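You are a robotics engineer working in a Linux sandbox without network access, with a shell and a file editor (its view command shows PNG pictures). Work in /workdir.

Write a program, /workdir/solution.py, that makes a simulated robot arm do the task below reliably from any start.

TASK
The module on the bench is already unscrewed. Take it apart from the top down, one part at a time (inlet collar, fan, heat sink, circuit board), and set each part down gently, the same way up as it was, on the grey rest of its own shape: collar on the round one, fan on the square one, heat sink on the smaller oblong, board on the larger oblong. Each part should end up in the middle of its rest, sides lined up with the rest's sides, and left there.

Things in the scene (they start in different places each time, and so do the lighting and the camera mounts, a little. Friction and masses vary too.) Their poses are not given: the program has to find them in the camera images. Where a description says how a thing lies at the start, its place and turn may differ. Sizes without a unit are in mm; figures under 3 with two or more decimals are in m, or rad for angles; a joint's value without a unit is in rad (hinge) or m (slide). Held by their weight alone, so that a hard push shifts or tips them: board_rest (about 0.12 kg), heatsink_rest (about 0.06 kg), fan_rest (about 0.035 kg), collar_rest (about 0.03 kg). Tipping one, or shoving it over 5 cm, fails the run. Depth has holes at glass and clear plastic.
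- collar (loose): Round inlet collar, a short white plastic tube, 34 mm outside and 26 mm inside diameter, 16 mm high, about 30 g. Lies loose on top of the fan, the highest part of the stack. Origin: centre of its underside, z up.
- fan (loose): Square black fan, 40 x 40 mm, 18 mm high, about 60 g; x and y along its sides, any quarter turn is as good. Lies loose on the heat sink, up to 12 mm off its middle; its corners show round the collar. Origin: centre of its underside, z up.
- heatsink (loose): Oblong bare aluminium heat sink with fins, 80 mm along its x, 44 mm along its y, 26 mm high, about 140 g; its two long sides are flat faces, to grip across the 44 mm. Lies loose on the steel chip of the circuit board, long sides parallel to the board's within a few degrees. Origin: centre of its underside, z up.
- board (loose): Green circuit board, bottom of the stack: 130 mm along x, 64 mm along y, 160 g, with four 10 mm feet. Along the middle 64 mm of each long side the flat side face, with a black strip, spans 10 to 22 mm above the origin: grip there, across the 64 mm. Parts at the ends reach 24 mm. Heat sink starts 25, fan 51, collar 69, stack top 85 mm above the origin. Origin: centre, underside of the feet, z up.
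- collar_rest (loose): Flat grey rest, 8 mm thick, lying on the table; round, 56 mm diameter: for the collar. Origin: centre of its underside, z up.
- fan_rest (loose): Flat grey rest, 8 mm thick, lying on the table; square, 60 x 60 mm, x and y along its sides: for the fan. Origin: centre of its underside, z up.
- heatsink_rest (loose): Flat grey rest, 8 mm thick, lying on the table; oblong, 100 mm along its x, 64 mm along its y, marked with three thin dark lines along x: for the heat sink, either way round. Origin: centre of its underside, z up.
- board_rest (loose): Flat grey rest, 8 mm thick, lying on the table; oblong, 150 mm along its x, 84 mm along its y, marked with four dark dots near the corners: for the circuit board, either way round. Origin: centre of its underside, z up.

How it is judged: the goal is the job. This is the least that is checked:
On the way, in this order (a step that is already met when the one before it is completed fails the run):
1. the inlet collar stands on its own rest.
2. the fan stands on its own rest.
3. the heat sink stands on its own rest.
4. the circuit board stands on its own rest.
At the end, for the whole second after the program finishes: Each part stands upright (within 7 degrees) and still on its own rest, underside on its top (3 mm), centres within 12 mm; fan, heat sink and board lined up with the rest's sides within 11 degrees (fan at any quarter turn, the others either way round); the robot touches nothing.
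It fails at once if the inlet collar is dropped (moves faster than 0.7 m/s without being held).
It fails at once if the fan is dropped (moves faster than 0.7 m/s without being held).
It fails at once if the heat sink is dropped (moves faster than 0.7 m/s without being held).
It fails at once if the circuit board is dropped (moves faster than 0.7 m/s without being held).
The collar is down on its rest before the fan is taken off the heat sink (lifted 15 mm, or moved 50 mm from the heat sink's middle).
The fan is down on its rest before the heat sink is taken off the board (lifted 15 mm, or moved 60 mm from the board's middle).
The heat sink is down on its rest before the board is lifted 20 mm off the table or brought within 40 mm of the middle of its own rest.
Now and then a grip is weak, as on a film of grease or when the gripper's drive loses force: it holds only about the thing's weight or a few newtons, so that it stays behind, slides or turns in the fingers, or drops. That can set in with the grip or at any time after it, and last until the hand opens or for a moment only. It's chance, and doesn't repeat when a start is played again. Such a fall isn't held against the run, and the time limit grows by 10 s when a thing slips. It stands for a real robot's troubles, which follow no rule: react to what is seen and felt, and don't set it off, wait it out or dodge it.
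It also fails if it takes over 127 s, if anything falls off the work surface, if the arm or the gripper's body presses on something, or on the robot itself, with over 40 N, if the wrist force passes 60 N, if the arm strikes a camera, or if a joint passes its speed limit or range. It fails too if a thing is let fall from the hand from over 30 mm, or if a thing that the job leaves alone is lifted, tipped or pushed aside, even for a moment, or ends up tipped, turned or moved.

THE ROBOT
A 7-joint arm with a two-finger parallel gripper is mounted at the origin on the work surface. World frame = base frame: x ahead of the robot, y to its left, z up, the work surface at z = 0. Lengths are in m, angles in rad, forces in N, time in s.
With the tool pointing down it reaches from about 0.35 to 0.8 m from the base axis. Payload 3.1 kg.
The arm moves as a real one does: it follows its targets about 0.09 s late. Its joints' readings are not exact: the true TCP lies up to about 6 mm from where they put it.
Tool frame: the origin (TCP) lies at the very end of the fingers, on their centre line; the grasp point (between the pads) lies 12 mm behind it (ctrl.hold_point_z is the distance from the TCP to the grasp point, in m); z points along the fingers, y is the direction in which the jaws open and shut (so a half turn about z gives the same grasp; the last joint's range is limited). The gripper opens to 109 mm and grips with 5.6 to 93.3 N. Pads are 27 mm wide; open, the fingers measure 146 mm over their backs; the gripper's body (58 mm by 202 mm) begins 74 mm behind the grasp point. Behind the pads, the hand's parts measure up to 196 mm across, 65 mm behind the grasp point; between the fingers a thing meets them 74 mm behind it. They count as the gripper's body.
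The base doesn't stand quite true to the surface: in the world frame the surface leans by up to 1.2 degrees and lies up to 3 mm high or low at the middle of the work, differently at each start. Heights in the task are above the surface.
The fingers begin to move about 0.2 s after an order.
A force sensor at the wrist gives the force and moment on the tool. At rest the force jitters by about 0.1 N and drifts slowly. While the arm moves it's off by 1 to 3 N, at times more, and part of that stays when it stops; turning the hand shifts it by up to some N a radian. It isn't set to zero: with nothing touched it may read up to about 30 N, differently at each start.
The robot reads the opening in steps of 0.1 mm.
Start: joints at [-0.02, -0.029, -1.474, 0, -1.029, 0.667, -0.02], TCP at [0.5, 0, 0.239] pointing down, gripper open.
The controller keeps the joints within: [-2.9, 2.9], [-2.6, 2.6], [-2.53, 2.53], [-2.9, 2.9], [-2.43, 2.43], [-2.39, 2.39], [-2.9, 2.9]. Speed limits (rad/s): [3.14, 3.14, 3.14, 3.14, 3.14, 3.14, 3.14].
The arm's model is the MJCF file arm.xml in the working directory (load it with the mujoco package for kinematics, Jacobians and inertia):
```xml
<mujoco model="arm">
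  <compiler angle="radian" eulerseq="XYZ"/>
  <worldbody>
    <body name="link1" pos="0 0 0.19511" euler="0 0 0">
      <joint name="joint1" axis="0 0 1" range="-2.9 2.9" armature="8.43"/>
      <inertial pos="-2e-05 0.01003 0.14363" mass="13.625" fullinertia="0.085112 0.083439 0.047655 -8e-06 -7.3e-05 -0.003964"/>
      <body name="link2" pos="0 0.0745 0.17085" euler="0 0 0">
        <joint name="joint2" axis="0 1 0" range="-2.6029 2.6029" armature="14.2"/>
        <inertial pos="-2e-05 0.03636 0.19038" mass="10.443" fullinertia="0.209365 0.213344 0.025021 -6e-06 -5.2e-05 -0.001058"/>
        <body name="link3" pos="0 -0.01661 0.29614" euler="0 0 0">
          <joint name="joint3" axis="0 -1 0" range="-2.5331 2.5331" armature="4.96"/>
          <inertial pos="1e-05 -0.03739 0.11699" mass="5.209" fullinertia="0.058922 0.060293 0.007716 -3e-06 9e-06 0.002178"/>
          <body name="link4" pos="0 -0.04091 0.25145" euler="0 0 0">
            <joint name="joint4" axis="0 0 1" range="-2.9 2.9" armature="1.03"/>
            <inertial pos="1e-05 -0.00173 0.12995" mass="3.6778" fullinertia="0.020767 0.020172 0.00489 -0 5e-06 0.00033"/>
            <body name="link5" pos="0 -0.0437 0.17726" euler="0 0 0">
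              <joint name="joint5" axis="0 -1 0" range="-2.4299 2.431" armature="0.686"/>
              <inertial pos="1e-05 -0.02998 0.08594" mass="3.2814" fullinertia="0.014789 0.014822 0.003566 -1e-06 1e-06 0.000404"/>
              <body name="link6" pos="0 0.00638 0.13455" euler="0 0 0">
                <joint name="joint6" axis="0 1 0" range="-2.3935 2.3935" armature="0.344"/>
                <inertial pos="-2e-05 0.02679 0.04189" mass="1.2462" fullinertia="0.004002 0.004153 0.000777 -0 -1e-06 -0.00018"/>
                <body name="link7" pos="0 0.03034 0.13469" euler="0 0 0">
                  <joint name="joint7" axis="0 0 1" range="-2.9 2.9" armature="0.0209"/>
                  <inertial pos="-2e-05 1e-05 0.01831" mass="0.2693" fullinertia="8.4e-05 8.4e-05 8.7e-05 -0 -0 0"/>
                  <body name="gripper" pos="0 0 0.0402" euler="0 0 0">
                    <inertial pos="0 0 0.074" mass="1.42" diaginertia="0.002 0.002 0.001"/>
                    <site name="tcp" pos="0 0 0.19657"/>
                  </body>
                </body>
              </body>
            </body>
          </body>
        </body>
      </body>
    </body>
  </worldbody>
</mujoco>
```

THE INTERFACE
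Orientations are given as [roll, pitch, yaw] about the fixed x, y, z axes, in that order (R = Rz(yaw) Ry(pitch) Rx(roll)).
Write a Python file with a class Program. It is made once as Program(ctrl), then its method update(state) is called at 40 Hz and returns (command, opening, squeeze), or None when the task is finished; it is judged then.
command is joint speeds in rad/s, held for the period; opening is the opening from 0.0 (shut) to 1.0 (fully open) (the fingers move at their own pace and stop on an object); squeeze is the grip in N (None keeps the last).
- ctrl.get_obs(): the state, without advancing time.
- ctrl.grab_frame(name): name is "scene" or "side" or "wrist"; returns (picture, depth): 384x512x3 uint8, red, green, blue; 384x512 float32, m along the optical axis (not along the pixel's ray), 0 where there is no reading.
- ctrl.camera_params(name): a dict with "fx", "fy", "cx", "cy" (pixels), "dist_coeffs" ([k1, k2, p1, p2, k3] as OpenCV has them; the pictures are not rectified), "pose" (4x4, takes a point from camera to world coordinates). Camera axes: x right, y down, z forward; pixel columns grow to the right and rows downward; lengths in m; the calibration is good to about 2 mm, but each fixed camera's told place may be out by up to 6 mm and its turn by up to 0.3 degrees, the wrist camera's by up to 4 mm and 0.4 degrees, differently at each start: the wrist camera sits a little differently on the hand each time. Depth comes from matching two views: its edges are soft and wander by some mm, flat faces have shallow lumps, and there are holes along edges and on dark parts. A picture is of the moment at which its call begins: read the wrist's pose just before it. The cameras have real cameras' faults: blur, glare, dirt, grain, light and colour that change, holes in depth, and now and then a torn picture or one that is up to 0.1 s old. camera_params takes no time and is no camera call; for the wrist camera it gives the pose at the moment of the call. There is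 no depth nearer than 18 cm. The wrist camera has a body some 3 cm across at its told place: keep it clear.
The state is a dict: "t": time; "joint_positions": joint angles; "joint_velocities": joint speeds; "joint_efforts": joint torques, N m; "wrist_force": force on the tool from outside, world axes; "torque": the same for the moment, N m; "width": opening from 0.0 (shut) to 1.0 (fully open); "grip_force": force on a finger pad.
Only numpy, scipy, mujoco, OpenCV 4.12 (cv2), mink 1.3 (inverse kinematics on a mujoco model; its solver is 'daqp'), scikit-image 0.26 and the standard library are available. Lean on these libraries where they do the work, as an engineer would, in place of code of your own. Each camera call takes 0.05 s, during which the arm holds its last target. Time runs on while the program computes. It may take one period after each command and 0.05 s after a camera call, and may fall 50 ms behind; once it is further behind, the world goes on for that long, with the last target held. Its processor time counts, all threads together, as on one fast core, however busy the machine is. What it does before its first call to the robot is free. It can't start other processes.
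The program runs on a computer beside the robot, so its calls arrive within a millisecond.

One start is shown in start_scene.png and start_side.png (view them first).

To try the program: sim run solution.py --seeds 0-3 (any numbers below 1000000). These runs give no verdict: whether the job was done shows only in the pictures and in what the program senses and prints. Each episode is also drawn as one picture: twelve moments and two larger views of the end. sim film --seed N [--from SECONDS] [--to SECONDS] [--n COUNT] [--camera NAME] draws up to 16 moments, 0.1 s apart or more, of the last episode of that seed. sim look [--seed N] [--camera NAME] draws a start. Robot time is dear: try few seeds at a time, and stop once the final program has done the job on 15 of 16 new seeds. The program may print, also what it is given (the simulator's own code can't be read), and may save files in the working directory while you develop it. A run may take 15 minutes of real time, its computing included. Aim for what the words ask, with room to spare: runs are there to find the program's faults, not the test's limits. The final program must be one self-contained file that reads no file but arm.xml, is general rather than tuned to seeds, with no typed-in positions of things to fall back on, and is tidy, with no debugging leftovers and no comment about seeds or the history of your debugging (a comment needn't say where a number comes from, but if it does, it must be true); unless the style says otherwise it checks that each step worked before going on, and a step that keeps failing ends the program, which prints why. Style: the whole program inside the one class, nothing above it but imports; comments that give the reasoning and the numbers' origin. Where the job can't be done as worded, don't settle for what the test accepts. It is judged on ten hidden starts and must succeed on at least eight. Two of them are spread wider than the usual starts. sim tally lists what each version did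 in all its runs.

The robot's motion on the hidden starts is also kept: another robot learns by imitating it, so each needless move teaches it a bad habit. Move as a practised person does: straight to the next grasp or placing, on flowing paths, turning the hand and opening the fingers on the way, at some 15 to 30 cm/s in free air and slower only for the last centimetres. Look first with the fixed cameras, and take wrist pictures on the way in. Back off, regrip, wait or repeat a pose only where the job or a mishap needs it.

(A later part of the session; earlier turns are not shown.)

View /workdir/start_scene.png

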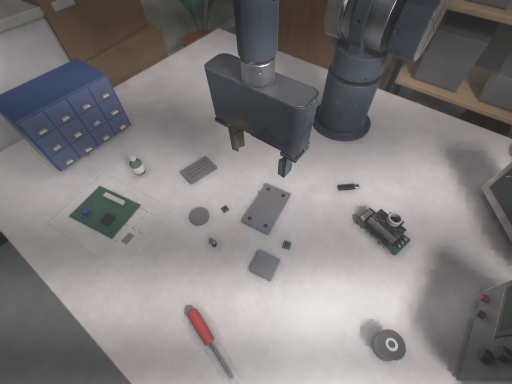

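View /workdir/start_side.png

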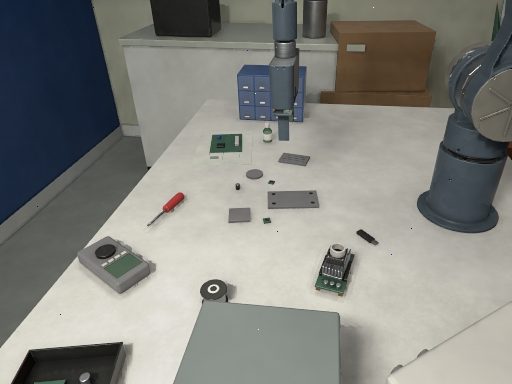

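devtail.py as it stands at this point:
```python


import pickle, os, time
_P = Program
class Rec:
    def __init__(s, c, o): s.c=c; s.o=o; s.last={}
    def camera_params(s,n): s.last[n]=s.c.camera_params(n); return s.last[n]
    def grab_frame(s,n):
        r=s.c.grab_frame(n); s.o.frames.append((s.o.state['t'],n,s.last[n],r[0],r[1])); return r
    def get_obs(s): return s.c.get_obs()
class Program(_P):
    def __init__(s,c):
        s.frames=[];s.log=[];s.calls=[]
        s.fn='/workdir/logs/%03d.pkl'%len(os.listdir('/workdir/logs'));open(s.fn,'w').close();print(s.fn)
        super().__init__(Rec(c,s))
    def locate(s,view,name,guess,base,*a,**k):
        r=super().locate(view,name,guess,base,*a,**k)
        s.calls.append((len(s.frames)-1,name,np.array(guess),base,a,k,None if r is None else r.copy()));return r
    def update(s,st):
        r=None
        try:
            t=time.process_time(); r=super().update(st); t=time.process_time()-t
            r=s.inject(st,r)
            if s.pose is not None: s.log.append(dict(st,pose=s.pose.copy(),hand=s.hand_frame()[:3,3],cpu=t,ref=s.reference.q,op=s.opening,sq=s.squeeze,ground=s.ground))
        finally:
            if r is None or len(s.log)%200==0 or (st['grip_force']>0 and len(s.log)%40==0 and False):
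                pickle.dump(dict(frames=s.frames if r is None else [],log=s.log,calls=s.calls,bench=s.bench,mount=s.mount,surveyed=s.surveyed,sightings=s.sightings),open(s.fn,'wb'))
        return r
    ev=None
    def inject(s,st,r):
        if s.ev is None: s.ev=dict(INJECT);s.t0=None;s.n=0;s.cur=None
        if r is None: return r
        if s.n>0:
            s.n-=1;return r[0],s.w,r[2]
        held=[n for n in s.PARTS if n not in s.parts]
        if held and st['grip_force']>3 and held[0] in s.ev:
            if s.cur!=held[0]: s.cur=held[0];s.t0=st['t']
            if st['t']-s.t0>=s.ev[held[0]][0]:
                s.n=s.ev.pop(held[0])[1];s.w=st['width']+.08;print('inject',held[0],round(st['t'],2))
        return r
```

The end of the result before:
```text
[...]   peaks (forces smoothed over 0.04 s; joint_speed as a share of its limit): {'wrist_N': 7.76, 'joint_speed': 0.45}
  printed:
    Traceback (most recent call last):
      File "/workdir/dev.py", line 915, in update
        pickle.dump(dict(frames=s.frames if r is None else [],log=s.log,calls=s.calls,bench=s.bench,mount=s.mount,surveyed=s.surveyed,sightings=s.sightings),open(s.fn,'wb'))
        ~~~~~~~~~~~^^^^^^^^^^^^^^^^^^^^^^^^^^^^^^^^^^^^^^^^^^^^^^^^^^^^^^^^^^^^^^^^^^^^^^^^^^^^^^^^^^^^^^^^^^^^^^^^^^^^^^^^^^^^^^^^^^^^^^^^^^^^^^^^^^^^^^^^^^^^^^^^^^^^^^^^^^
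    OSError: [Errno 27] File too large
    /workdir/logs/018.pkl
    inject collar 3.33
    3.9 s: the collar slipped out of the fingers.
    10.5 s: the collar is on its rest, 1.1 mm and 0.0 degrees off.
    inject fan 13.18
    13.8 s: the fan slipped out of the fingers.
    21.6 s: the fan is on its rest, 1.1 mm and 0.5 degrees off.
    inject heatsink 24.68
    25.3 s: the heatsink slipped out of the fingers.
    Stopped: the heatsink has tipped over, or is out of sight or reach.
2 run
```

```bash
cd /workdir; rm logs/017.pkl logs/018.pkl; for n in 17 18; do python -c "import pickle;pickle.dump(dict(frames=[]),open('logs/0$n.pkl','wb'))"; done; ls -t pics | head -3; python - <<'E'
import cv2,glob,os,numpy as np
f=sorted(glob.glob('/workdir/pics/film_*_1[23].png'),key=os.path.getmtime)[-2:]
cv2.imwrite('/workdir/a.png',np.vstack([cv2.imread(x)[675:] for x in f]))
E
```

View /workdir/a.png

```text
film_28_13.png
film_28_12.png
film_26_8.png
```

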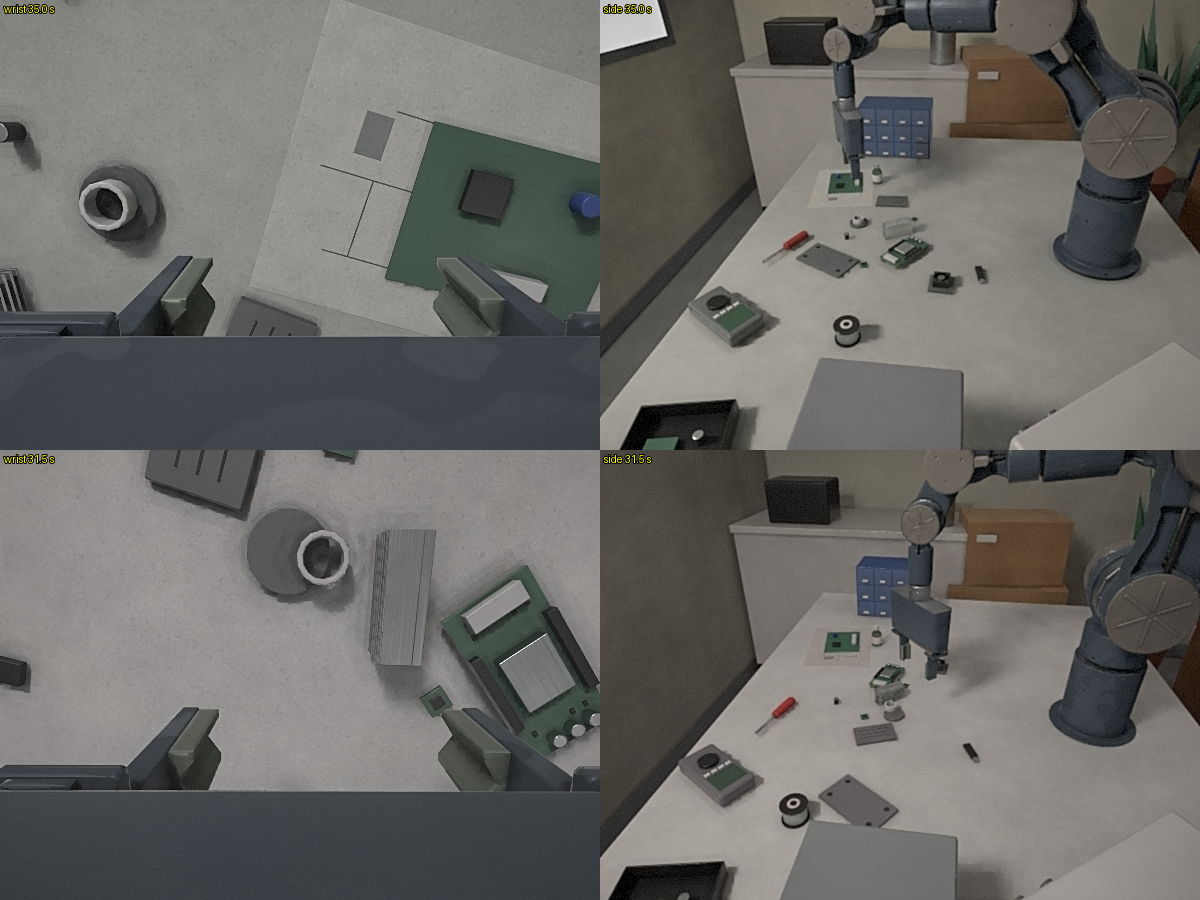

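```bash
cd /workdir; sed -i 's/frames=s.frames if/frames=s.frames[:38] if/' devtail.py; sed -n 1,400p solution.py
```

```bash
cd /workdir; sed -n 400,720p solution.py
```

```text
import cv2
import mink
import mujoco
import numpy as np
from scipy import ndimage
from scipy.optimize import least_squares
from scipy.spatial.transform import Rotation


class Program:
    """Takes the module apart from the top down and sets each part on its rest.

    All planning is in the bench frame: the base frame tilted so that the work
    surface is z = 0. A hand pose is (x, y, z, yaw), fingers square to the
    surface; the place of a thing is (x, y, yaw). The job is a generator that
    yields once per control period. Motion is a sum of smooth strokes that
    overlap in time, so corners are rounded and a correction from a wrist
    picture blends into the move that is under way.
    """

    class Failure(Exception):
        """The job cannot go on; the message says why."""

    DT = 0.025
    LAG = 0.08  # measured delay of the joints behind their targets
    FULL_OPEN = 0.109
    SPEED, LIFT_SPEED, TURN_SPEED = 0.26, 0.17, 1.6
    CLEARANCE = 0.020  # above whatever the hand or its load passes over
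    LOOK_HEIGHT = 0.055  # fingertips above a part: it shows clear of the fingers and has depth
    CROWDING = 500.0  # rad of turning worth 1 m of the hand dipping into a neighbour
    TRIES = 5

    # Sizes and heights are the task's. base: height of the underside in the stack.
    # turn: the turn that leaves the shape unchanged (0 if it is round).
    # level: height above the underside at which the outline is taken.
    # grip: fingertip height above the underside, clear of what lies below.
    # squeeze: over twelve times the weight, yet so light that a part slides before the wrist is overloaded.
    PARTS = {
        "collar": dict(size=(0.034, 0.034), turn=0.0, height=0.016, base=0.069,
                       level=0.009, grip=0.005, squeeze=10.0, bore=0.026),
        "fan": dict(size=(0.040, 0.040), turn=np.pi / 2, height=0.018, base=0.051,
                    level=0.010, grip=0.006, squeeze=12.0),
        "heatsink": dict(size=(0.080, 0.044), turn=np.pi, height=0.026, base=0.025,
                         level=0.010, grip=0.008, squeeze=18.0),
        "board": dict(size=(0.130, 0.064), turn=np.pi, height=0.025, base=0.0,
                      level=0.009, grip=0.010, squeeze=20.0),
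    }
    REST_TOP = 0.008
    # Searched for in this order: a small outline also fits a corner of a larger rest.
    RESTS = {
        "board": dict(size=(0.150, 0.084), turn=np.pi),
        "heatsink": dict(size=(0.100, 0.064), turn=np.pi),
        "collar": dict(size=(0.056, 0.056), turn=0.0),
        "fan": dict(size=(0.060, 0.060), turn=np.pi / 2),
    }
    REST_BAND = (0.004, 0.014)  # heights that count as the top of a rest
    STACK_BAND = (0.009, 0.095)  # heights that count as part of the stack

    # The map of the bench covers the arm's reach with a margin.
    MAP_LOW, MAP_COUNT, CELL = np.array([0.10, -0.64]), np.array([205, 320]), 0.004

    # Outline of an open pad as the wrist camera sees it, fitted to wrist pictures:
    # segments in mm in the tool frame, y counted outward from the pad's face.
    PAD_OUTLINE = (((-12.3, 8, 0), (-12.3, 0, 0)), ((-12.3, 0, 0), (-9, 0, 0)), ((-9, 0, 0), (-9, 0, -16)),
                   ((2, 5.5, 0), (9, 0, 0)), ((9, 0, 0), (12.3, 0, 0)), ((12.3, 0, 0), (12.3, 0, -16)))

    def __init__(self, ctrl):
        cv2.setNumThreads(1)
        self.ctrl = ctrl
        self.model = mujoco.MjModel.from_xml_path("arm.xml")
        self.reference = mink.Configuration(self.model)
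        self.measured = mink.Configuration(self.model)
        self.hand_task = mink.FrameTask("tcp", "site", position_cost=1.0, orientation_cost=0.5)
        self.posture_task = mink.PostureTask(self.model, cost=0.01, gain=0.03)
        # Two thirds of the joints' speed limit, and 0.03 rad inside their ranges.
        self.limits = [mink.ConfigurationLimit(self.model, min_distance_from_limits=0.03),
                       mink.VelocityLimit(self.model, {f"joint{i}": 2.1 for i in range(1, 8)})]
        self.history = []  # recent (time, reference joints)
        self.pose = None  # the commanded hand pose
        self.plan = np.zeros((0, 4))  # its steps for the coming periods
        self.lean = np.zeros(3)  # the hand's tilt from the surface's normal, as a rotation vector
        self.opening, self.squeeze = self.FULL_OPEN, 10.0
        self.grip = 0.0  # fingertip height above the held part's underside

        self.rays = {}  # per camera, each pixel's direction
        self.first_depths = {}  # per camera, the depth at the start
        self.bench = np.eye(4)  # bench frame to base frame
        self.mount = np.eye(4)  # the wrist camera's true frame to its told one
        self.ground = 0.0  # height of the surface where the wrist camera last measured it
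        self.parts = {}  # name: place
        self.bases = {name: part["base"] for name, part in self.PARTS.items()}
        self.moved = set()  # parts that are no longer as they lay at the start
        self.done = set()  # parts that have been seen on their rests
        self.last_held = None  # where the hand last felt a part
        self.knocked = set()  # finished parts that a falling one may have hit
        self.rests = {}  # name: place, once measured from right above
        self.surveyed = {}  # rests and stack as the scene camera places them
        self.sightings = []  # (surveyed position, wrist camera's place minus surveyed place, name)
        self.clutter = np.zeros((3, 0))  # points (x, y, height) on things that stay put
        self.background = None  # the same as a height map
        self.state = None
        self.script = self.job()

    def update(self, state):
        self.state = state
        if state["grip_force"] > 1 and self.gap() > 0.025:
            self.last_held = self.hand_frame()[:2, 3]
        try:
            next(self.script)
        except StopIteration:
            return None
        except self.Failure as failure:
            print(f"Stopped: {failure}.")
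            return None
        return self.joint_speeds(), self.opening / self.FULL_OPEN, self.squeeze

    # ------------------------------------------------------------------ the job

    def job(self):
        self.survey()
        for name in self.PARTS:
            yield from self.transfer(name)
            while self.knocked:
                yield from self.inspect(self.knocked.pop())
        yield from self.finish_plan()
        print("All four parts stand on their rests.")

    def transfer(self, name):
        """Bring one part to its rest, starting again from where it lies after any mishap."""
        for _ in range(self.TRIES):
            trouble = yield from self.pick(name)
            if not trouble:
                trouble = yield from self.place(name)
            if not trouble:
                trouble = yield from self.leave(name)
            if not trouble:
                return
            print(f"{self.state['t']:.1f} s: the {name} {trouble}.")
            if (yield from self.find_again(name, self.parts.get(name, self.last_held)[:2])):
                return
        raise self.Failure(f"gave up on the {name} after {self.TRIES} tries; in the last it {trouble}")

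    def pick(self, name):
        """Fly in over the part, measure it on the way down and grip it.

        Like the other steps, it returns what went wrong, or None.
        """
        part = self.PARTS[name]
        width = part["size"][1]
        # 17 mm to spare on each side, which also keeps the fingers out of the picture.
        self.opening = width + 0.034
        goal = self.choose_grasp(name)
        ticks = self.travel(goal, self.ground + self.top(name) + self.LOOK_HEIGHT)
        # Once the hand only sinks, even a picture that comes late gives the right x and y.
        yield from self.wait(ticks + 2)
        for attempt in range(4):
            view = yield from self.glance()
            seen = self.find_stray(view, name, goal, 0.03) if name in self.moved else None
            exact = self.locate(view, name, self.parts[name], self.bases[name])
            if exact is not None and (seen is None or np.hypot(*(exact - seen)[:2]) < 0.004):
                seen = exact
            # A late picture shows the surface too low: a jump in its height is believed only at a standstill.
            ground = view["plane"] @ [*goal[:2], 1]
            if seen is not None and (attempt > 1 or abs(ground - self.ground) < 0.0025):
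                break
            if attempt:
                self.brake()
                yield from self.finish_plan()
        if seen is None:
            return "was not where it was expected"
        self.parts[name], self.ground = seen, ground
        self.note_stack(view, name)
        self.note_rests(view)

        goal[:3] = *seen[:2], ground + self.bases[name] + part["grip"]
        goal[3] += self.wrap(seen[2] - goal[3], part["turn"])
        if self.obstruction(goal, self.opening, name) > 0:
            self.opening = width + 0.012
        # The fingertips stay above what lies beside the part, as long as they still cover its top 5 mm.
        floor = self.lowest_heights(goal[None], self.opening, 0.002, ignore=name)[0]
        self.grip = np.clip(floor + 0.002 - ground - self.bases[name], part["grip"], part["height"] - 0.005)
        goal[2] = ground + self.bases[name] + self.grip
        shift = goal - self.plan_end()
        self.add(self.stroke(shift * [1, 1, 0, 1], 0.08))
        self.add(self.landing(shift[2]) if shift[2] < -0.01 else self.stroke(shift * [0, 0, 1, 0], 0.08))
        # The fingers need 0.4 s to reach the part, so the order goes out just before the hand arrives.
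        if (yield from self.follow(until=11, push=10.0)):
            return "could not be reached, as the fingers met something"
        self.opening, self.squeeze = 0.0, part["squeeze"]
        steady = 0
        for _ in range(50):
            before = self.gap()
            yield
            steady = steady + 1 if self.state["grip_force"] > 1 and abs(self.gap() - before) < 0.0003 else 0
            if steady > 1 and not len(self.plan):
                break
        self.moved.add(name)
        if self.grip_weak() or abs(self.gap() - width) > 0.006:
            return f"was not gripped ({1000 * self.gap():.0f} mm, {self.state['grip_force']:.0f} N)"
        return None

    def place(self, name):
        """Carry the part to its rest, lower it until it touches and let go."""
        part, held, source = self.PARTS[name], self.gap(), self.pose.copy()
        del self.parts[name]
        rest = self.rest(name)
        seat = self.ground + self.REST_TOP + self.grip
        yaw, _ = self.choose_placing(name, self.pose[3])
        ticks = self.travel(np.r_[rest[:2], seat + 0.006, yaw], seat + 0.025, load=part)
        # The descent fades into a creep that ends on contact, or 4 mm past the seat: short of the fingertips touching.
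        self.add(self.stroke([0, 0, -0.010, 0], 0.015), len(self.plan) - 10)

        weak = 0
        for _ in range(ticks):
            yield
            weak = weak + 1 if self.grip_weak() else 0
            if self.gap() < held - 0.006:
                return "slipped out of the fingers"
            # A grip that fades at lift-off is cheap to redo; further on, the rest is the best place to make for.
            if weak > 1 and np.hypot(*(self.pose - source)[:2]) < 0.015:
                self.brake()
                self.add(self.stroke((source - self.plan_end()) * [1, 1, 0, 1], 0.1), 4)
                self.add(self.landing(source[2] - self.plan_end()[2]), 10)
                yield from self.follow(push=6.0, held=held)
                return "was put back, as the grip went weak"

        touched = yield from self.follow(push=4.0, held=held)
        if touched and self.pose[2] > seat + 0.004:
            # Early contact: it has slid or turned in the fingers. The lightest grip lets it settle flat.
            self.squeeze = 5.6
            yield from self.wait(9)
            self.add(self.stroke([0, 0, seat + 0.001 - self.pose[2], 0], 0.025))
            yield from self.follow(push=15.0, held=held)
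        if self.gap() < held - 0.006:
            return "slipped out of the fingers"
        self.parts[name], self.bases[name] = self.pose[[0, 1, 3]], self.REST_TOP
        yield from self.release(name)
        return None

    def release(self, name):
        """Open only a little: down here the fingers' backs may be near other things."""
        width = max(self.gap(), self.PARTS[name]["size"][1])
        self.opening = min(width + 0.014, self.FULL_OPEN)
        for _ in range(40):
            yield
            if self.gap() > min(width + 0.002, self.opening - 0.002):
                return
        raise self.Failure("the fingers do not open")

    def leave(self, name):
        """Rise off the part and see, on the way up, that it stands in the middle of its rest."""
        top = self.ground + self.top(name)
        self.add(self.stroke([0, 0, top + self.LOOK_HEIGHT + 0.025 - self.pose[2], 0], self.LIFT_SPEED))
        while self.pose[2] < top:
            yield
        self.opening = self.PARTS[name]["size"][1] + 0.034
        while self.pose[2] < top + self.LOOK_HEIGHT - 0.008:
            yield
        for _ in range(2):
            trouble = self.judge((yield from self.glance()), name)
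            if not trouble:
                break
            yield from self.finish_plan()
        return trouble

    def judge(self, view, name):
        """Compare part and rest within one picture, where errors of the camera's pose cancel."""
        seen = self.locate(view, name, self.parts[name], self.REST_TOP)
        if seen is None:
            return "is not standing on its rest"
        self.parts[name], self.bases[name] = seen, self.REST_TOP
        rest = self.measure_rest(view, name, covered=True)
        if rest is not None:
            self.rests[name] = rest
        rest = self.rest(name)
        off = np.hypot(*(seen - rest)[:2])
        skew = np.degrees(abs(self.wrap(seen[2] - rest[2], self.PARTS[name]["turn"])))
        error = f"{1000 * off:.1f} mm and {skew:.1f} degrees off"
        # About half of what the task allows.
        if off > 0.006 or skew > 6:
            return f"stands {error}"
        print(f"{self.state['t']:.1f} s: the {name} is on its rest, {error}.")
        self.done.add(name)
        self.note_rests(view)
        return None

    def find_again(self, name, near):
        """Rise over where the part should be and find it. Returns whether it stands squarely on its rest."""
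        width = self.PARTS[name]["size"][1]
        self.parts.pop(name, None)
        self.moved.add(name)
        self.brake()
        if self.state["grip_force"] > 1 and self.gap() > 0.01:
            yield from self.release(name)
        self.opening = max(self.opening, width + 0.014)
        rise = max(0, self.search_height(name) - self.plan_end()[2])
        self.add(self.stroke([0, 0, rise, 0], self.LIFT_SPEED), len(self.plan) // 2)
        self.add(self.stroke(np.r_[near - self.plan_end()[:2], 0, 0], 0.15), len(self.plan) // 2)
        yield from self.wait(len(self.plan) // 4)
        self.opening = min(width + 0.06, self.FULL_OPEN)

        visited = []
        for _ in range(4):
            yield from self.finish_plan()
            view = self.look("wrist", 2)
            self.note_rests(view, besides=name)
            place = self.find_stray(view, name, self.pose, 0.3)
            if place is not None:
                break
            # It may have rolled or lie behind a finger: the fixed cameras say where to look next.
            visited.append(self.pose[:2])
            spots = [spot for camera in ("scene", "side") for spot in self.new_spots(camera)
                     if 0.28 < np.hypot(*spot) < 0.83 and np.linalg.norm(spot - visited, axis=1).min() > 0.02]
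            if spots:
                yaw = self.nearest_yaw(np.r_[spots[0], 0], 0.0)
                self.travel(np.r_[spots[0], self.search_height(name), yaw], 0.0)
        else:
            raise self.Failure(f"the {name} has tipped over, or is out of sight or reach")
        self.parts[name] = place
        outline = self.cover(self.PARTS[name], place, 0.0)
        self.knocked |= {other for other in self.done - {name}
                         if self.outside(self.PARTS[other], self.parts[other], outline).min() < 0.03}
        return (np.hypot(*(place - self.rest(name))[:2]) < 0.012
                and abs(self.bases[name] - self.REST_TOP) < 0.003 and not self.judge(view, name))

    def search_height(self, name):
        """High enough for a wide view, and to see the part should it still lie on the stack."""
        part = self.PARTS[name]
        return self.ground + max(0.11, part["base"] + part["height"] + self.LOOK_HEIGHT)

    def inspect(self, name):
        """Look at a finished part that a falling one may have hit, and set it right if need be."""
        place = self.parts[name]
        self.opening = self.PARTS[name]["size"][1] + 0.034
        yaw = self.nearest_yaw(place, self.PARTS[name]["turn"])
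        self.travel(np.r_[place[:2], self.search_height(name), yaw], 0.0)
        yield from self.finish_plan()
        if not (yield from self.find_again(name, place[:2])):
            yield from self.transfer(name)

    # --------------------------------------------------------------- the motion

    def gap(self):
        return self.state["width"] * self.FULL_OPEN

    @staticmethod
    def wrap(angle, turn):
        return (angle + turn / 2) % turn - turn / 2 if turn else 0.0

    def grip_weak(self):
        return self.state["grip_force"] < 0.85 * self.squeeze

    def top(self, name):
        return self.bases[name] + self.PARTS[name]["height"]

    @staticmethod
    def yaw_choices(place, turn, current=0.0):
        """Hand yaws that line up with a place and keep the last joint 0.3 rad inside its range."""
        yaws = place[2] + turn * np.arange(-8, 9) if turn else current + np.radians(20) * np.arange(-9, 10)
        return yaws[abs(yaws - np.arctan2(place[1], place[0])) < 2.6]

    def nearest_yaw(self, place, turn):
        current = self.plan_end()[3]
        return min(self.yaw_choices(place, turn, current), key=lambda yaw: abs(yaw - current))

    def choose_placing(self, name, current):
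        """The yaw over the rest that needs least turning and leaves the hand room, and its cost."""
        part, rest = self.PARTS[name], self.rest(name)
        yaws = self.yaw_choices(rest, part["turn"], current)
        z = self.ground + self.REST_TOP + part["grip"]
        costs = [abs(yaw - current) + self.CROWDING * self.obstruction(np.r_[rest[:2], z, yaw], part["size"][1] + 0.014, name)
                 for yaw in yaws]
        return yaws[np.argmin(costs)], min(costs)

    def choose_grasp(self, name):
        """The grasp pose that needs least turning, to the part and on to its rest, and leaves the hand room."""
        part, place, current = self.PARTS[name], self.parts[name], self.plan_end()[3]
        poses = [np.r_[place[:2], self.ground + self.bases[name] + part["grip"], yaw]
                 for yaw in self.yaw_choices(place, part["turn"], current)]
        return min(poses, key=lambda pose: abs(pose[3] - current)
                   + (self.choose_placing(name, pose[3])[1] if part["turn"] else 0)
                   + self.CROWDING * self.obstruction(pose, part["size"][1] + 0.016, name))

    def stroke(self, delta, speed):
        """Steps of a straight move: steady speed between smooth ramps of up to 0.45 s."""
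        delta = np.asarray(delta, float)
        length = np.linalg.norm(delta[:3])
        ramp = min(0.45, 0.12 + 1.4 * speed, max(np.sqrt(length / 0.4), np.sqrt(abs(delta[3]) / 3.5), 0.1))
        steady = max(length / speed, abs(delta[3]) / self.TURN_SPEED, ramp)
        shape = np.convolve(np.ones(int(np.ceil(steady / self.DT))),
                            np.sin(np.linspace(0, np.pi, round(ramp / self.DT) + 2)[1:-1]))
        return np.outer(shape / shape.sum(), delta)

    def landing(self, drop):
        """Steps of a descent whose speed fades out over 0.4 s: braked harder, the arm overshoots by 4 mm."""
        steps = self.stroke([0, 0, drop, 0], 0.13)
        fade = np.exp(-np.arange(16) * self.DT / 0.13)
        return np.outer(np.convolve(steps[:, 2], fade / fade.sum()), [0, 0, 1, 0])

    def add(self, steps, delay=0):
```

```text
    def add(self, steps, delay=0):
        self.plan = np.pad(self.plan, ((0, max(0, delay + len(steps) - len(self.plan))), (0, 0)))
        self.plan[delay:delay + len(steps)] += steps

    def plan_end(self):
        return self.pose + self.plan.sum(axis=0)

    @staticmethod
    def height_after(steps, ticks):
        """Height gained by a series of steps after the given numbers of periods."""
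        return np.r_[0, np.cumsum(steps[:, 2])][np.clip(ticks, 0, len(steps))]

    def travel(self, goal, arrival_height, load=None):
        """Plan up, across and down as one sweep, each stroke starting as early as clearance allows.

        The hand is over the goal before it sinks below arrival_height. Returns the periods until then.
        """
        start = self.plan_end()
        across = self.stroke((goal - start) * [1, 1, 0, 1], self.SPEED)
        path = start + np.cumsum(across, axis=0)
        floor = self.lowest_heights(path, max(self.opening, self.gap()), 0.015, load) + self.CLEARANCE
        floor[-1] = max(floor[-1], arrival_height)
        cruise = max(start[2], goal[2], floor.max() + 0.010)
        hover = np.clip(floor[len(floor) * 3 // 4:].max() + (0.014 if load else 0.022), goal[2], cruise)
        # The first 2 mm sideways need no clearance.
        floor[:-1][np.linalg.norm(np.cumsum(across, axis=0) * [1, 1, 0, 0.05], axis=1)[:-1] < 0.002] = -1
        if cruise > start[2]:
            self.add(self.stroke([0, 0, cruise - start[2], 0], self.LIFT_SPEED))

        ticks = np.arange(1, len(across) + 1)
        while np.any(self.pose[2] + self.height_after(self.plan, ticks) < floor):
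            ticks += 1
        self.add(across, ticks[0] - 1)
        glide_speed = np.clip((cruise - hover) / (0.5 * len(across) * self.DT), 0.08 if load else 0.03, self.LIFT_SPEED)
        delay = 0
        for down in (self.stroke([0, 0, hover - cruise, 0], glide_speed), self.landing(goal[2] - hover)):
            spare = self.pose[2] + self.height_after(self.plan, ticks) - floor
            while np.any(spare + self.height_after(down, ticks - delay) < -1e-9):
                delay += 1
            self.add(down, delay)
            # The landing takes over as the glide slows.
            delay += max(0, len(down) - 13)
        return ticks[-1]

    def lowest_heights(self, path, opening, margin, load=None, ignore=None):
        """For each hand pose, the fingertip height at which hand or load would touch something within a margin."""
        things = np.hstack([self.clutter] + [self.cover(self.PARTS[name], place, self.top(name))
                                             for name, place in self.parts.items() if name != ignore])
        things = things[:, np.all((things[:2].T > path[:, :2].min(0) - 0.13)
                                  & (things[:2].T < path[:, :2].max(0) + 0.13), axis=1)]
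        # Half length, half width and height over the fingertips of the fingers, the body and the load.
        boxes = [(0.014, opening / 2 + 0.019, 0.0), (0.029, 0.101, 0.076)]
        if load:
            boxes.append((load["size"][0] / 2, load["size"][1] / 2, -self.grip))
        dx, dy = things[0] - path[:, :1], things[1] - path[:, 1:2]
        cos, sin = np.cos(path[:, 3:]), np.sin(path[:, 3:])
        along, across = abs(cos * dx + sin * dy), abs(cos * dy - sin * dx)
        heights = [np.max(things[2] * ((along < x + margin) & (across < y + margin)), axis=1, initial=self.REST_TOP) - z
                   for x, y, z in boxes]
        return self.ground + np.max(heights, axis=0)

    def obstruction(self, pose, opening, name):
        """How deep the hand, at work on a part, would dip into other things; a rest's thickness doesn't count."""
        floor = self.lowest_heights(pose[None], opening, 0.002, ignore=name)[0]
        return max(0.0, floor - max(pose[2], self.ground + self.REST_TOP + 0.001))

    @staticmethod
    def cover(shape, place, height):
        """Points (x, y, height) spread over a shape's top."""
        x, y, yaw = place
        u, v = (grid.ravel() for grid in np.meshgrid(*(np.linspace(-s / 2, s / 2, 9) for s in shape["size"])))
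        return np.array([x + np.cos(yaw) * u - np.sin(yaw) * v, y + np.sin(yaw) * u + np.cos(yaw) * v,
                         np.full(len(u), height)])

    @staticmethod
    def wait(ticks):
        for _ in range(ticks):
            yield

    def finish_plan(self):
        yield from self.wait(len(self.plan) + 4)

    def brake(self):
        """Replace the plan by a stop within 0.2 s."""
        if len(self.plan):
            self.plan = np.outer(np.linspace(1, 0, 9)[1:], self.plan[0])

    def follow(self, push, until=0, held=0.0):
        """Run the plan down to its last few periods. Returns True if an upward push (N) stopped it first.

        The force is compared with its recent past, as its zero shifts when the arm moves.
        The run also ends if fingers that were a distance apart close on nothing.
        """
        forces = [self.state["wrist_force"][2]] * 3
        while len(self.plan) > until and self.gap() > held - 0.006:
            yield
            forces.append(self.state["wrist_force"][2])
            if forces[-1] - np.median(forces[-16:-2]) > push or forces[-1] - forces[0] > push + 5:
                # Take back what the target has run ahead of the hand.
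                self.plan = np.zeros((0, 4))
                self.pose[2] = max(self.pose[2], self.hand_frame()[2, 3])
                return True
        return False

    def hand_frame(self):
        """The tool frame in the bench frame, from the joint readings."""
        self.measured.update(self.state["joint_positions"])
        return np.linalg.inv(self.bench) @ self.measured.get_transform_frame_to_world("tcp", "site").as_matrix()

    def joint_speeds(self):
        """Take the plan's next step by inverse kinematics, and trim what the joints have not followed."""
        if len(self.plan):
            self.pose, self.plan = self.pose + self.plan[0], self.plan[1:]
        self.lean *= 0.9
        frame = np.eye(4)
        frame[:3, :3] = (Rotation.from_rotvec(self.lean) * Rotation.from_euler("yz", [np.pi, self.pose[3]])).as_matrix()
        frame[:3, 3] = self.pose[:3]
        self.hand_task.set_target(mink.SE3.from_matrix(self.bench @ frame))
        now = self.state["t"]
        self.history = self.history[-16:] + [(now, self.reference.q)]
        speeds = mink.solve_ik(self.reference, [self.hand_task, self.posture_task], self.DT, "daqp",
                               damping=1e-8, limits=self.limits)
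        self.reference.integrate_inplace(speeds, self.DT)
        times, joints = zip(*self.history)
        due = np.array([np.interp(now - self.LAG, times, track) for track in np.transpose(joints)])
        return speeds + np.clip(2.0 * (due - self.state["joint_positions"]), -0.1, 0.1)

    # ---------------------------------------------------------------- the scene

    def survey(self):
        """From the start pose: find the surface, the rests, the stack and what else stands about."""
        joints = self.state["joint_positions"]
        self.reference.update(joints)
        self.posture_task.set_target(joints)
        shots = {camera: self.shoot(camera, count) for camera, count in (("scene", 4), ("side", 2), ("wrist", 2))}
        self.first_depths = {camera: depth for camera, (_, _, depth) in shots.items()}
        self.calibrate_mount(*shots["wrist"][:2])
        planes = {camera: self.to_view(camera, params, depth)["plane"] for camera, (params, _, depth) in shots.items()}
        slope = np.mean(list(planes.values()), axis=0)
        self.bench[:3, :3] = Rotation.from_rotvec([slope[1], -slope[0], 0]).as_matrix()
        hand = self.hand_frame()[:2, 3]
        self.bench[2, 3] = planes["wrist"] @ [*hand, 1] - slope[:2] @ hand
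        views = {camera: self.to_view(camera, params, depth) for camera, (params, _, depth) in shots.items()}

        hand = self.hand_frame()
        self.pose = np.r_[hand[:3, 3], np.arctan2(-hand[0, 1], hand[1, 1])]
        square = Rotation.from_euler("yz", [np.pi, self.pose[3]])
        self.lean = (Rotation.from_matrix(hand[:3, :3]) * square.inv()).as_rotvec()

        cells = self.MAP_LOW[:, None, None] + self.CELL * np.indices(self.MAP_COUNT)
        heights = self.height_map(views.values())
        free = (np.hypot(*cells) > 0.25) & (np.hypot(*cells) < 0.87)
        # The stack is the board's outline with something as tall as the collar near its middle.
        tall = ndimage.maximum_filter(heights, 11)
        board = self.PARTS["board"]
        found = {"module": self.search(views, "module", board, self.STACK_BAND, free & (tall > 0.06) & (tall < 0.11))}
        on_stack = self.outside(board, found["module"][0], cells) < 0.02
        free &= ~on_stack
        for name, shape in self.RESTS.items():
            found[name] = self.search(views, f"{name} rest", shape, self.REST_BAND, free)
            free &= self.outside(shape, found[name][0], cells) > 0.02
        # What the hand hides from the scene camera is taken from the side camera, less the offset between the two.
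        offsets = [fits["scene"] - fits["side"] for _, fits in found.values() if len(fits) == 2]
        to_scene = np.median(offsets or [np.zeros(3)], axis=0) * [1, 1, 0]
        self.surveyed = {name: fits.get("scene", fits["side"] + to_scene if "side" in fits else rough)
                         for name, (rough, fits) in found.items()}

        self.background = ndimage.maximum_filter(heights * ~on_stack, 3)
        standing = (heights > 0.014) & ~on_stack
        standing[::2], standing[:, ::2] = False, False
        self.clutter = np.vstack([cells[:, standing], heights[standing]])

        self.note_rests(views["wrist"])
        stack = self.surveyed["module"]
        offset = self.offset(stack)
        self.parts = {name: stack + offset for name in self.PARTS}
        # The fan, and the collar on it, may sit off the middle.
        collar = self.locate(views["scene"], "collar", stack, self.bases["collar"])
        if collar is not None:
            self.parts["collar"][:2] = self.parts["fan"][:2] = (collar + offset)[:2]

    def search(self, views, label, shape, band, allowed):
        """Find an outline anywhere on the bench, the better camera overruling the poorer.

        Returns its rough place and the exact one for each fixed camera that sees enough of it.
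        """
        chart = np.zeros(self.MAP_COUNT, np.float32)
        for camera in ("side", "wrist", "scene"):
            charts = views[camera].setdefault("charts", {})
            if band not in charts:
                charts[band] = self.chart(*self.evidence(views[camera], band), self.MAP_LOW, self.MAP_COUNT, self.CELL)
            values, known = charts[band]
            chart[known] = values[known]
        score, yaw = self.match(chart, self.CELL, shape, np.arange(0, shape["turn"] + 1e-6, np.radians(7.5)))
        best = np.unravel_index(np.argmax(score * allowed), score.shape)
        # True finds score about 0.7.
        if (score * allowed)[best] < 0.4:
            raise self.Failure(f"the cameras do not show the {label}")
        rough, fits = np.r_[self.MAP_LOW + self.CELL * np.array(best), yaw[best]], {}
        for camera in ("scene", "side"):
            place, agreement, seen = self.refine(*self.evidence(views[camera], band, rough, 0.1), shape, rough)
            if agreement > 0.4 and seen > 0.55:
                fits[camera] = place
        return rough, fits

    def height_map(self, views):
        """Height of things per map cell. The lowest view counts: stray points differ between cameras."""
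        lowest = np.full(self.MAP_COUNT, np.inf)
        for view in views:
            index, keep = self.cell_index(view["points"][:2], self.MAP_LOW, self.MAP_COUNT, self.CELL)
            top = np.full(self.MAP_COUNT.prod(), -1, np.float32)
            np.maximum.at(top, index, view["points"][2, keep])
            top = top.reshape(self.MAP_COUNT)
            known = ndimage.maximum_filter(top, 2) > -1
            # Widened by 8 mm, about what the cameras disagree by.
            lowest[known] = np.minimum(lowest, ndimage.maximum_filter(top, 5))[known]
        return np.where(np.isfinite(lowest), lowest, 0)

    def offset(self, place):
        """What to add to the scene camera's place of a thing to get the hand's; near sightings count most."""
        if not self.sightings:
            return np.zeros(3)
        spots, offsets, _ = zip(*self.sightings)
        weights = 1 / (np.sum((np.array(spots) - place[:2]) ** 2, axis=1) + 0.04 ** 2)
        return np.average(offsets, axis=0, weights=weights) * [1, 1, 0]

    def rest(self, name):
        """Best estimate of a rest's place."""
        if name in self.rests:
            return self.rests[name]
        turns = [offset[2] for _, offset, seen in self.sightings if seen == name]
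        return self.surveyed[name] + self.offset(self.surveyed[name]) + [0, 0, np.median(turns or [0])]

    def measure_rest(self, view, name, covered=False):
        """The place of a rest in a wrist picture, or None if too little of its outline shows."""
        shape, guess = self.RESTS[name], self.rest(name)
        band = (self.REST_BAND[0], 0.05) if covered else self.REST_BAND
        place, agreement, seen = self.refine(*self.evidence(view, band, guess, np.hypot(*shape["size"]) / 2), shape, guess)
        return place if agreement > 0.8 and seen > (0.45 if covered else 0.7) else None

    def note_rests(self, view, besides=None):
        """Record where a wrist picture shows the rests that are still empty."""
        for name in self.RESTS:
            place = None if name in self.done or name == besides else self.measure_rest(view, name)
            if place is None:
                continue
            change = place - self.rest(name)
            if name in self.rests or self.moved and (np.hypot(*change[:2]) > 0.007 or abs(change[2]) > 0.09):
                # More than the cameras err by: a falling part has shifted it.
                self.rests[name] = place
            else:
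                self.sightings.append((self.surveyed[name][:2], place - self.surveyed[name], name))

    def note_stack(self, view, top):
        """Measure the parts that lie under the stack's top one."""
        if top in self.moved:
            return
        for name in self.PARTS:
            if name != top and name not in self.moved:
                place = self.locate(view, name, self.parts[name], self.bases[name], ceiling=self.STACK_BAND[1])
                if place is not None:
                    self.parts[name] = place
                    if (top, name) == ("collar", "board"):
                        self.sightings.append((self.surveyed["module"][:2], place - self.surveyed["module"], "module"))

    def new_spots(self, camera):
        """Where a fixed camera now sees something low that was not there at the start, the largest first."""
        params, _, depth = self.shoot(camera, 3)
        first = self.first_depths[camera]
        points, _ = self.to_points(camera, params, depth)
        low = (depth > 0) & (first > 0) & ((points[2] > -0.015) & (points[2] < 0.09)).reshape(depth.shape)
        nearer = cv2.GaussianBlur(np.clip(first - depth, -0.02, 0.02) * low, (0, 0), 1.5) > 0.0055
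        labels, count = ndimage.label(ndimage.binary_opening(nearer, np.ones((3, 3))) & low)
        order = np.argsort(-np.bincount(labels.ravel(), minlength=count + 1)[1:])[:8] + 1
        spots = [np.median(points[:2, labels.ravel() == label], axis=1) for label in order]
        return [spot for spot in spots
                if all(self.outside(self.PARTS[other], self.parts[other], spot) > 0.008 for other in self.done & set(self.parts))]

    def find_stray(self, view, name, near, reach):
        """The place of a part that lies flat or leans a little, at any height, or None. Records that height.

        It is the patch of the right size that stands above the rests, the clutter and the other parts.
        """
        size, height = np.array(self.PARTS[name]["size"]), self.PARTS[name]["height"]
        under_hand = min(0.11, self.hand_frame()[2, 3] - 0.015)
        points = view["points"][:, (view["points"][2] > 0.012) & (view["points"][2] < under_hand)]
        index, keep = self.cell_index(points[:2], self.MAP_LOW, self.MAP_COUNT, self.CELL)
        points = points[:, keep]
        below = self.background.ravel()[index]
        for other, place in self.parts.items():
            if other != name:
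                below = np.maximum(below, self.top(other) * (self.outside(self.PARTS[other], place, points) < 0.005))
        new = points[2] > below + 0.004
        points, index, below = points[:, new], index[new], below[new]
        # Bridge fins, bores and holes in the depth, then drop specks.
        taken = np.bincount(index, minlength=self.MAP_COUNT.prod()).reshape(self.MAP_COUNT) > 0
        taken = ndimage.binary_fill_holes(ndimage.binary_closing(taken, np.ones((3, 3))))
        labels = ndimage.label(ndimage.binary_opening(taken, np.ones((3, 3))))[0].ravel()[index]
        for label in np.unique(labels[labels > 0]):
            member = labels == label
            centre, sides, angle = cv2.minAreaRect(points[:2, member].T.copy())
            measured = np.sort(sides)[::-1]
            base = max(0.0, np.percentile(points[2, member], 95) - height)
            # On its side it would stand taller than what lies beneath can explain.
            flat = base < max(below[member].max(), self.REST_TOP) + 0.007
            if (flat and np.all((measured > 0.7 * size) & (measured < size + 0.02))
                    and np.hypot(*(centre - near[:2])) < reach and np.hypot(*centre) < 0.83):
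                self.bases[name] = base
                return np.r_[centre, np.radians(angle + 90 * (sides[1] > sides[0]))]
        return None

    def locate(self, view, name, guess, base, reach=0.025, ceiling=None):
        """The place of an upright part whose underside is at a known height, within reach of a guess, or None."""
        part = self.PARTS[name]
        band = (base + part["level"], ceiling or base + part["height"] + 0.006)
        cell, radius = 0.002, np.hypot(*part["size"]) / 2 + reach
        xy, sign = self.evidence(view, band, guess, radius)
        half = int((radius + 0.01) / cell)
        low = guess[:2] - half * cell
        chart, _ = self.chart(xy, sign, low, np.array([2 * half + 1] * 2), cell)
        # The square fan may lie at any turn; the oblongs' turns are known roughly.
```

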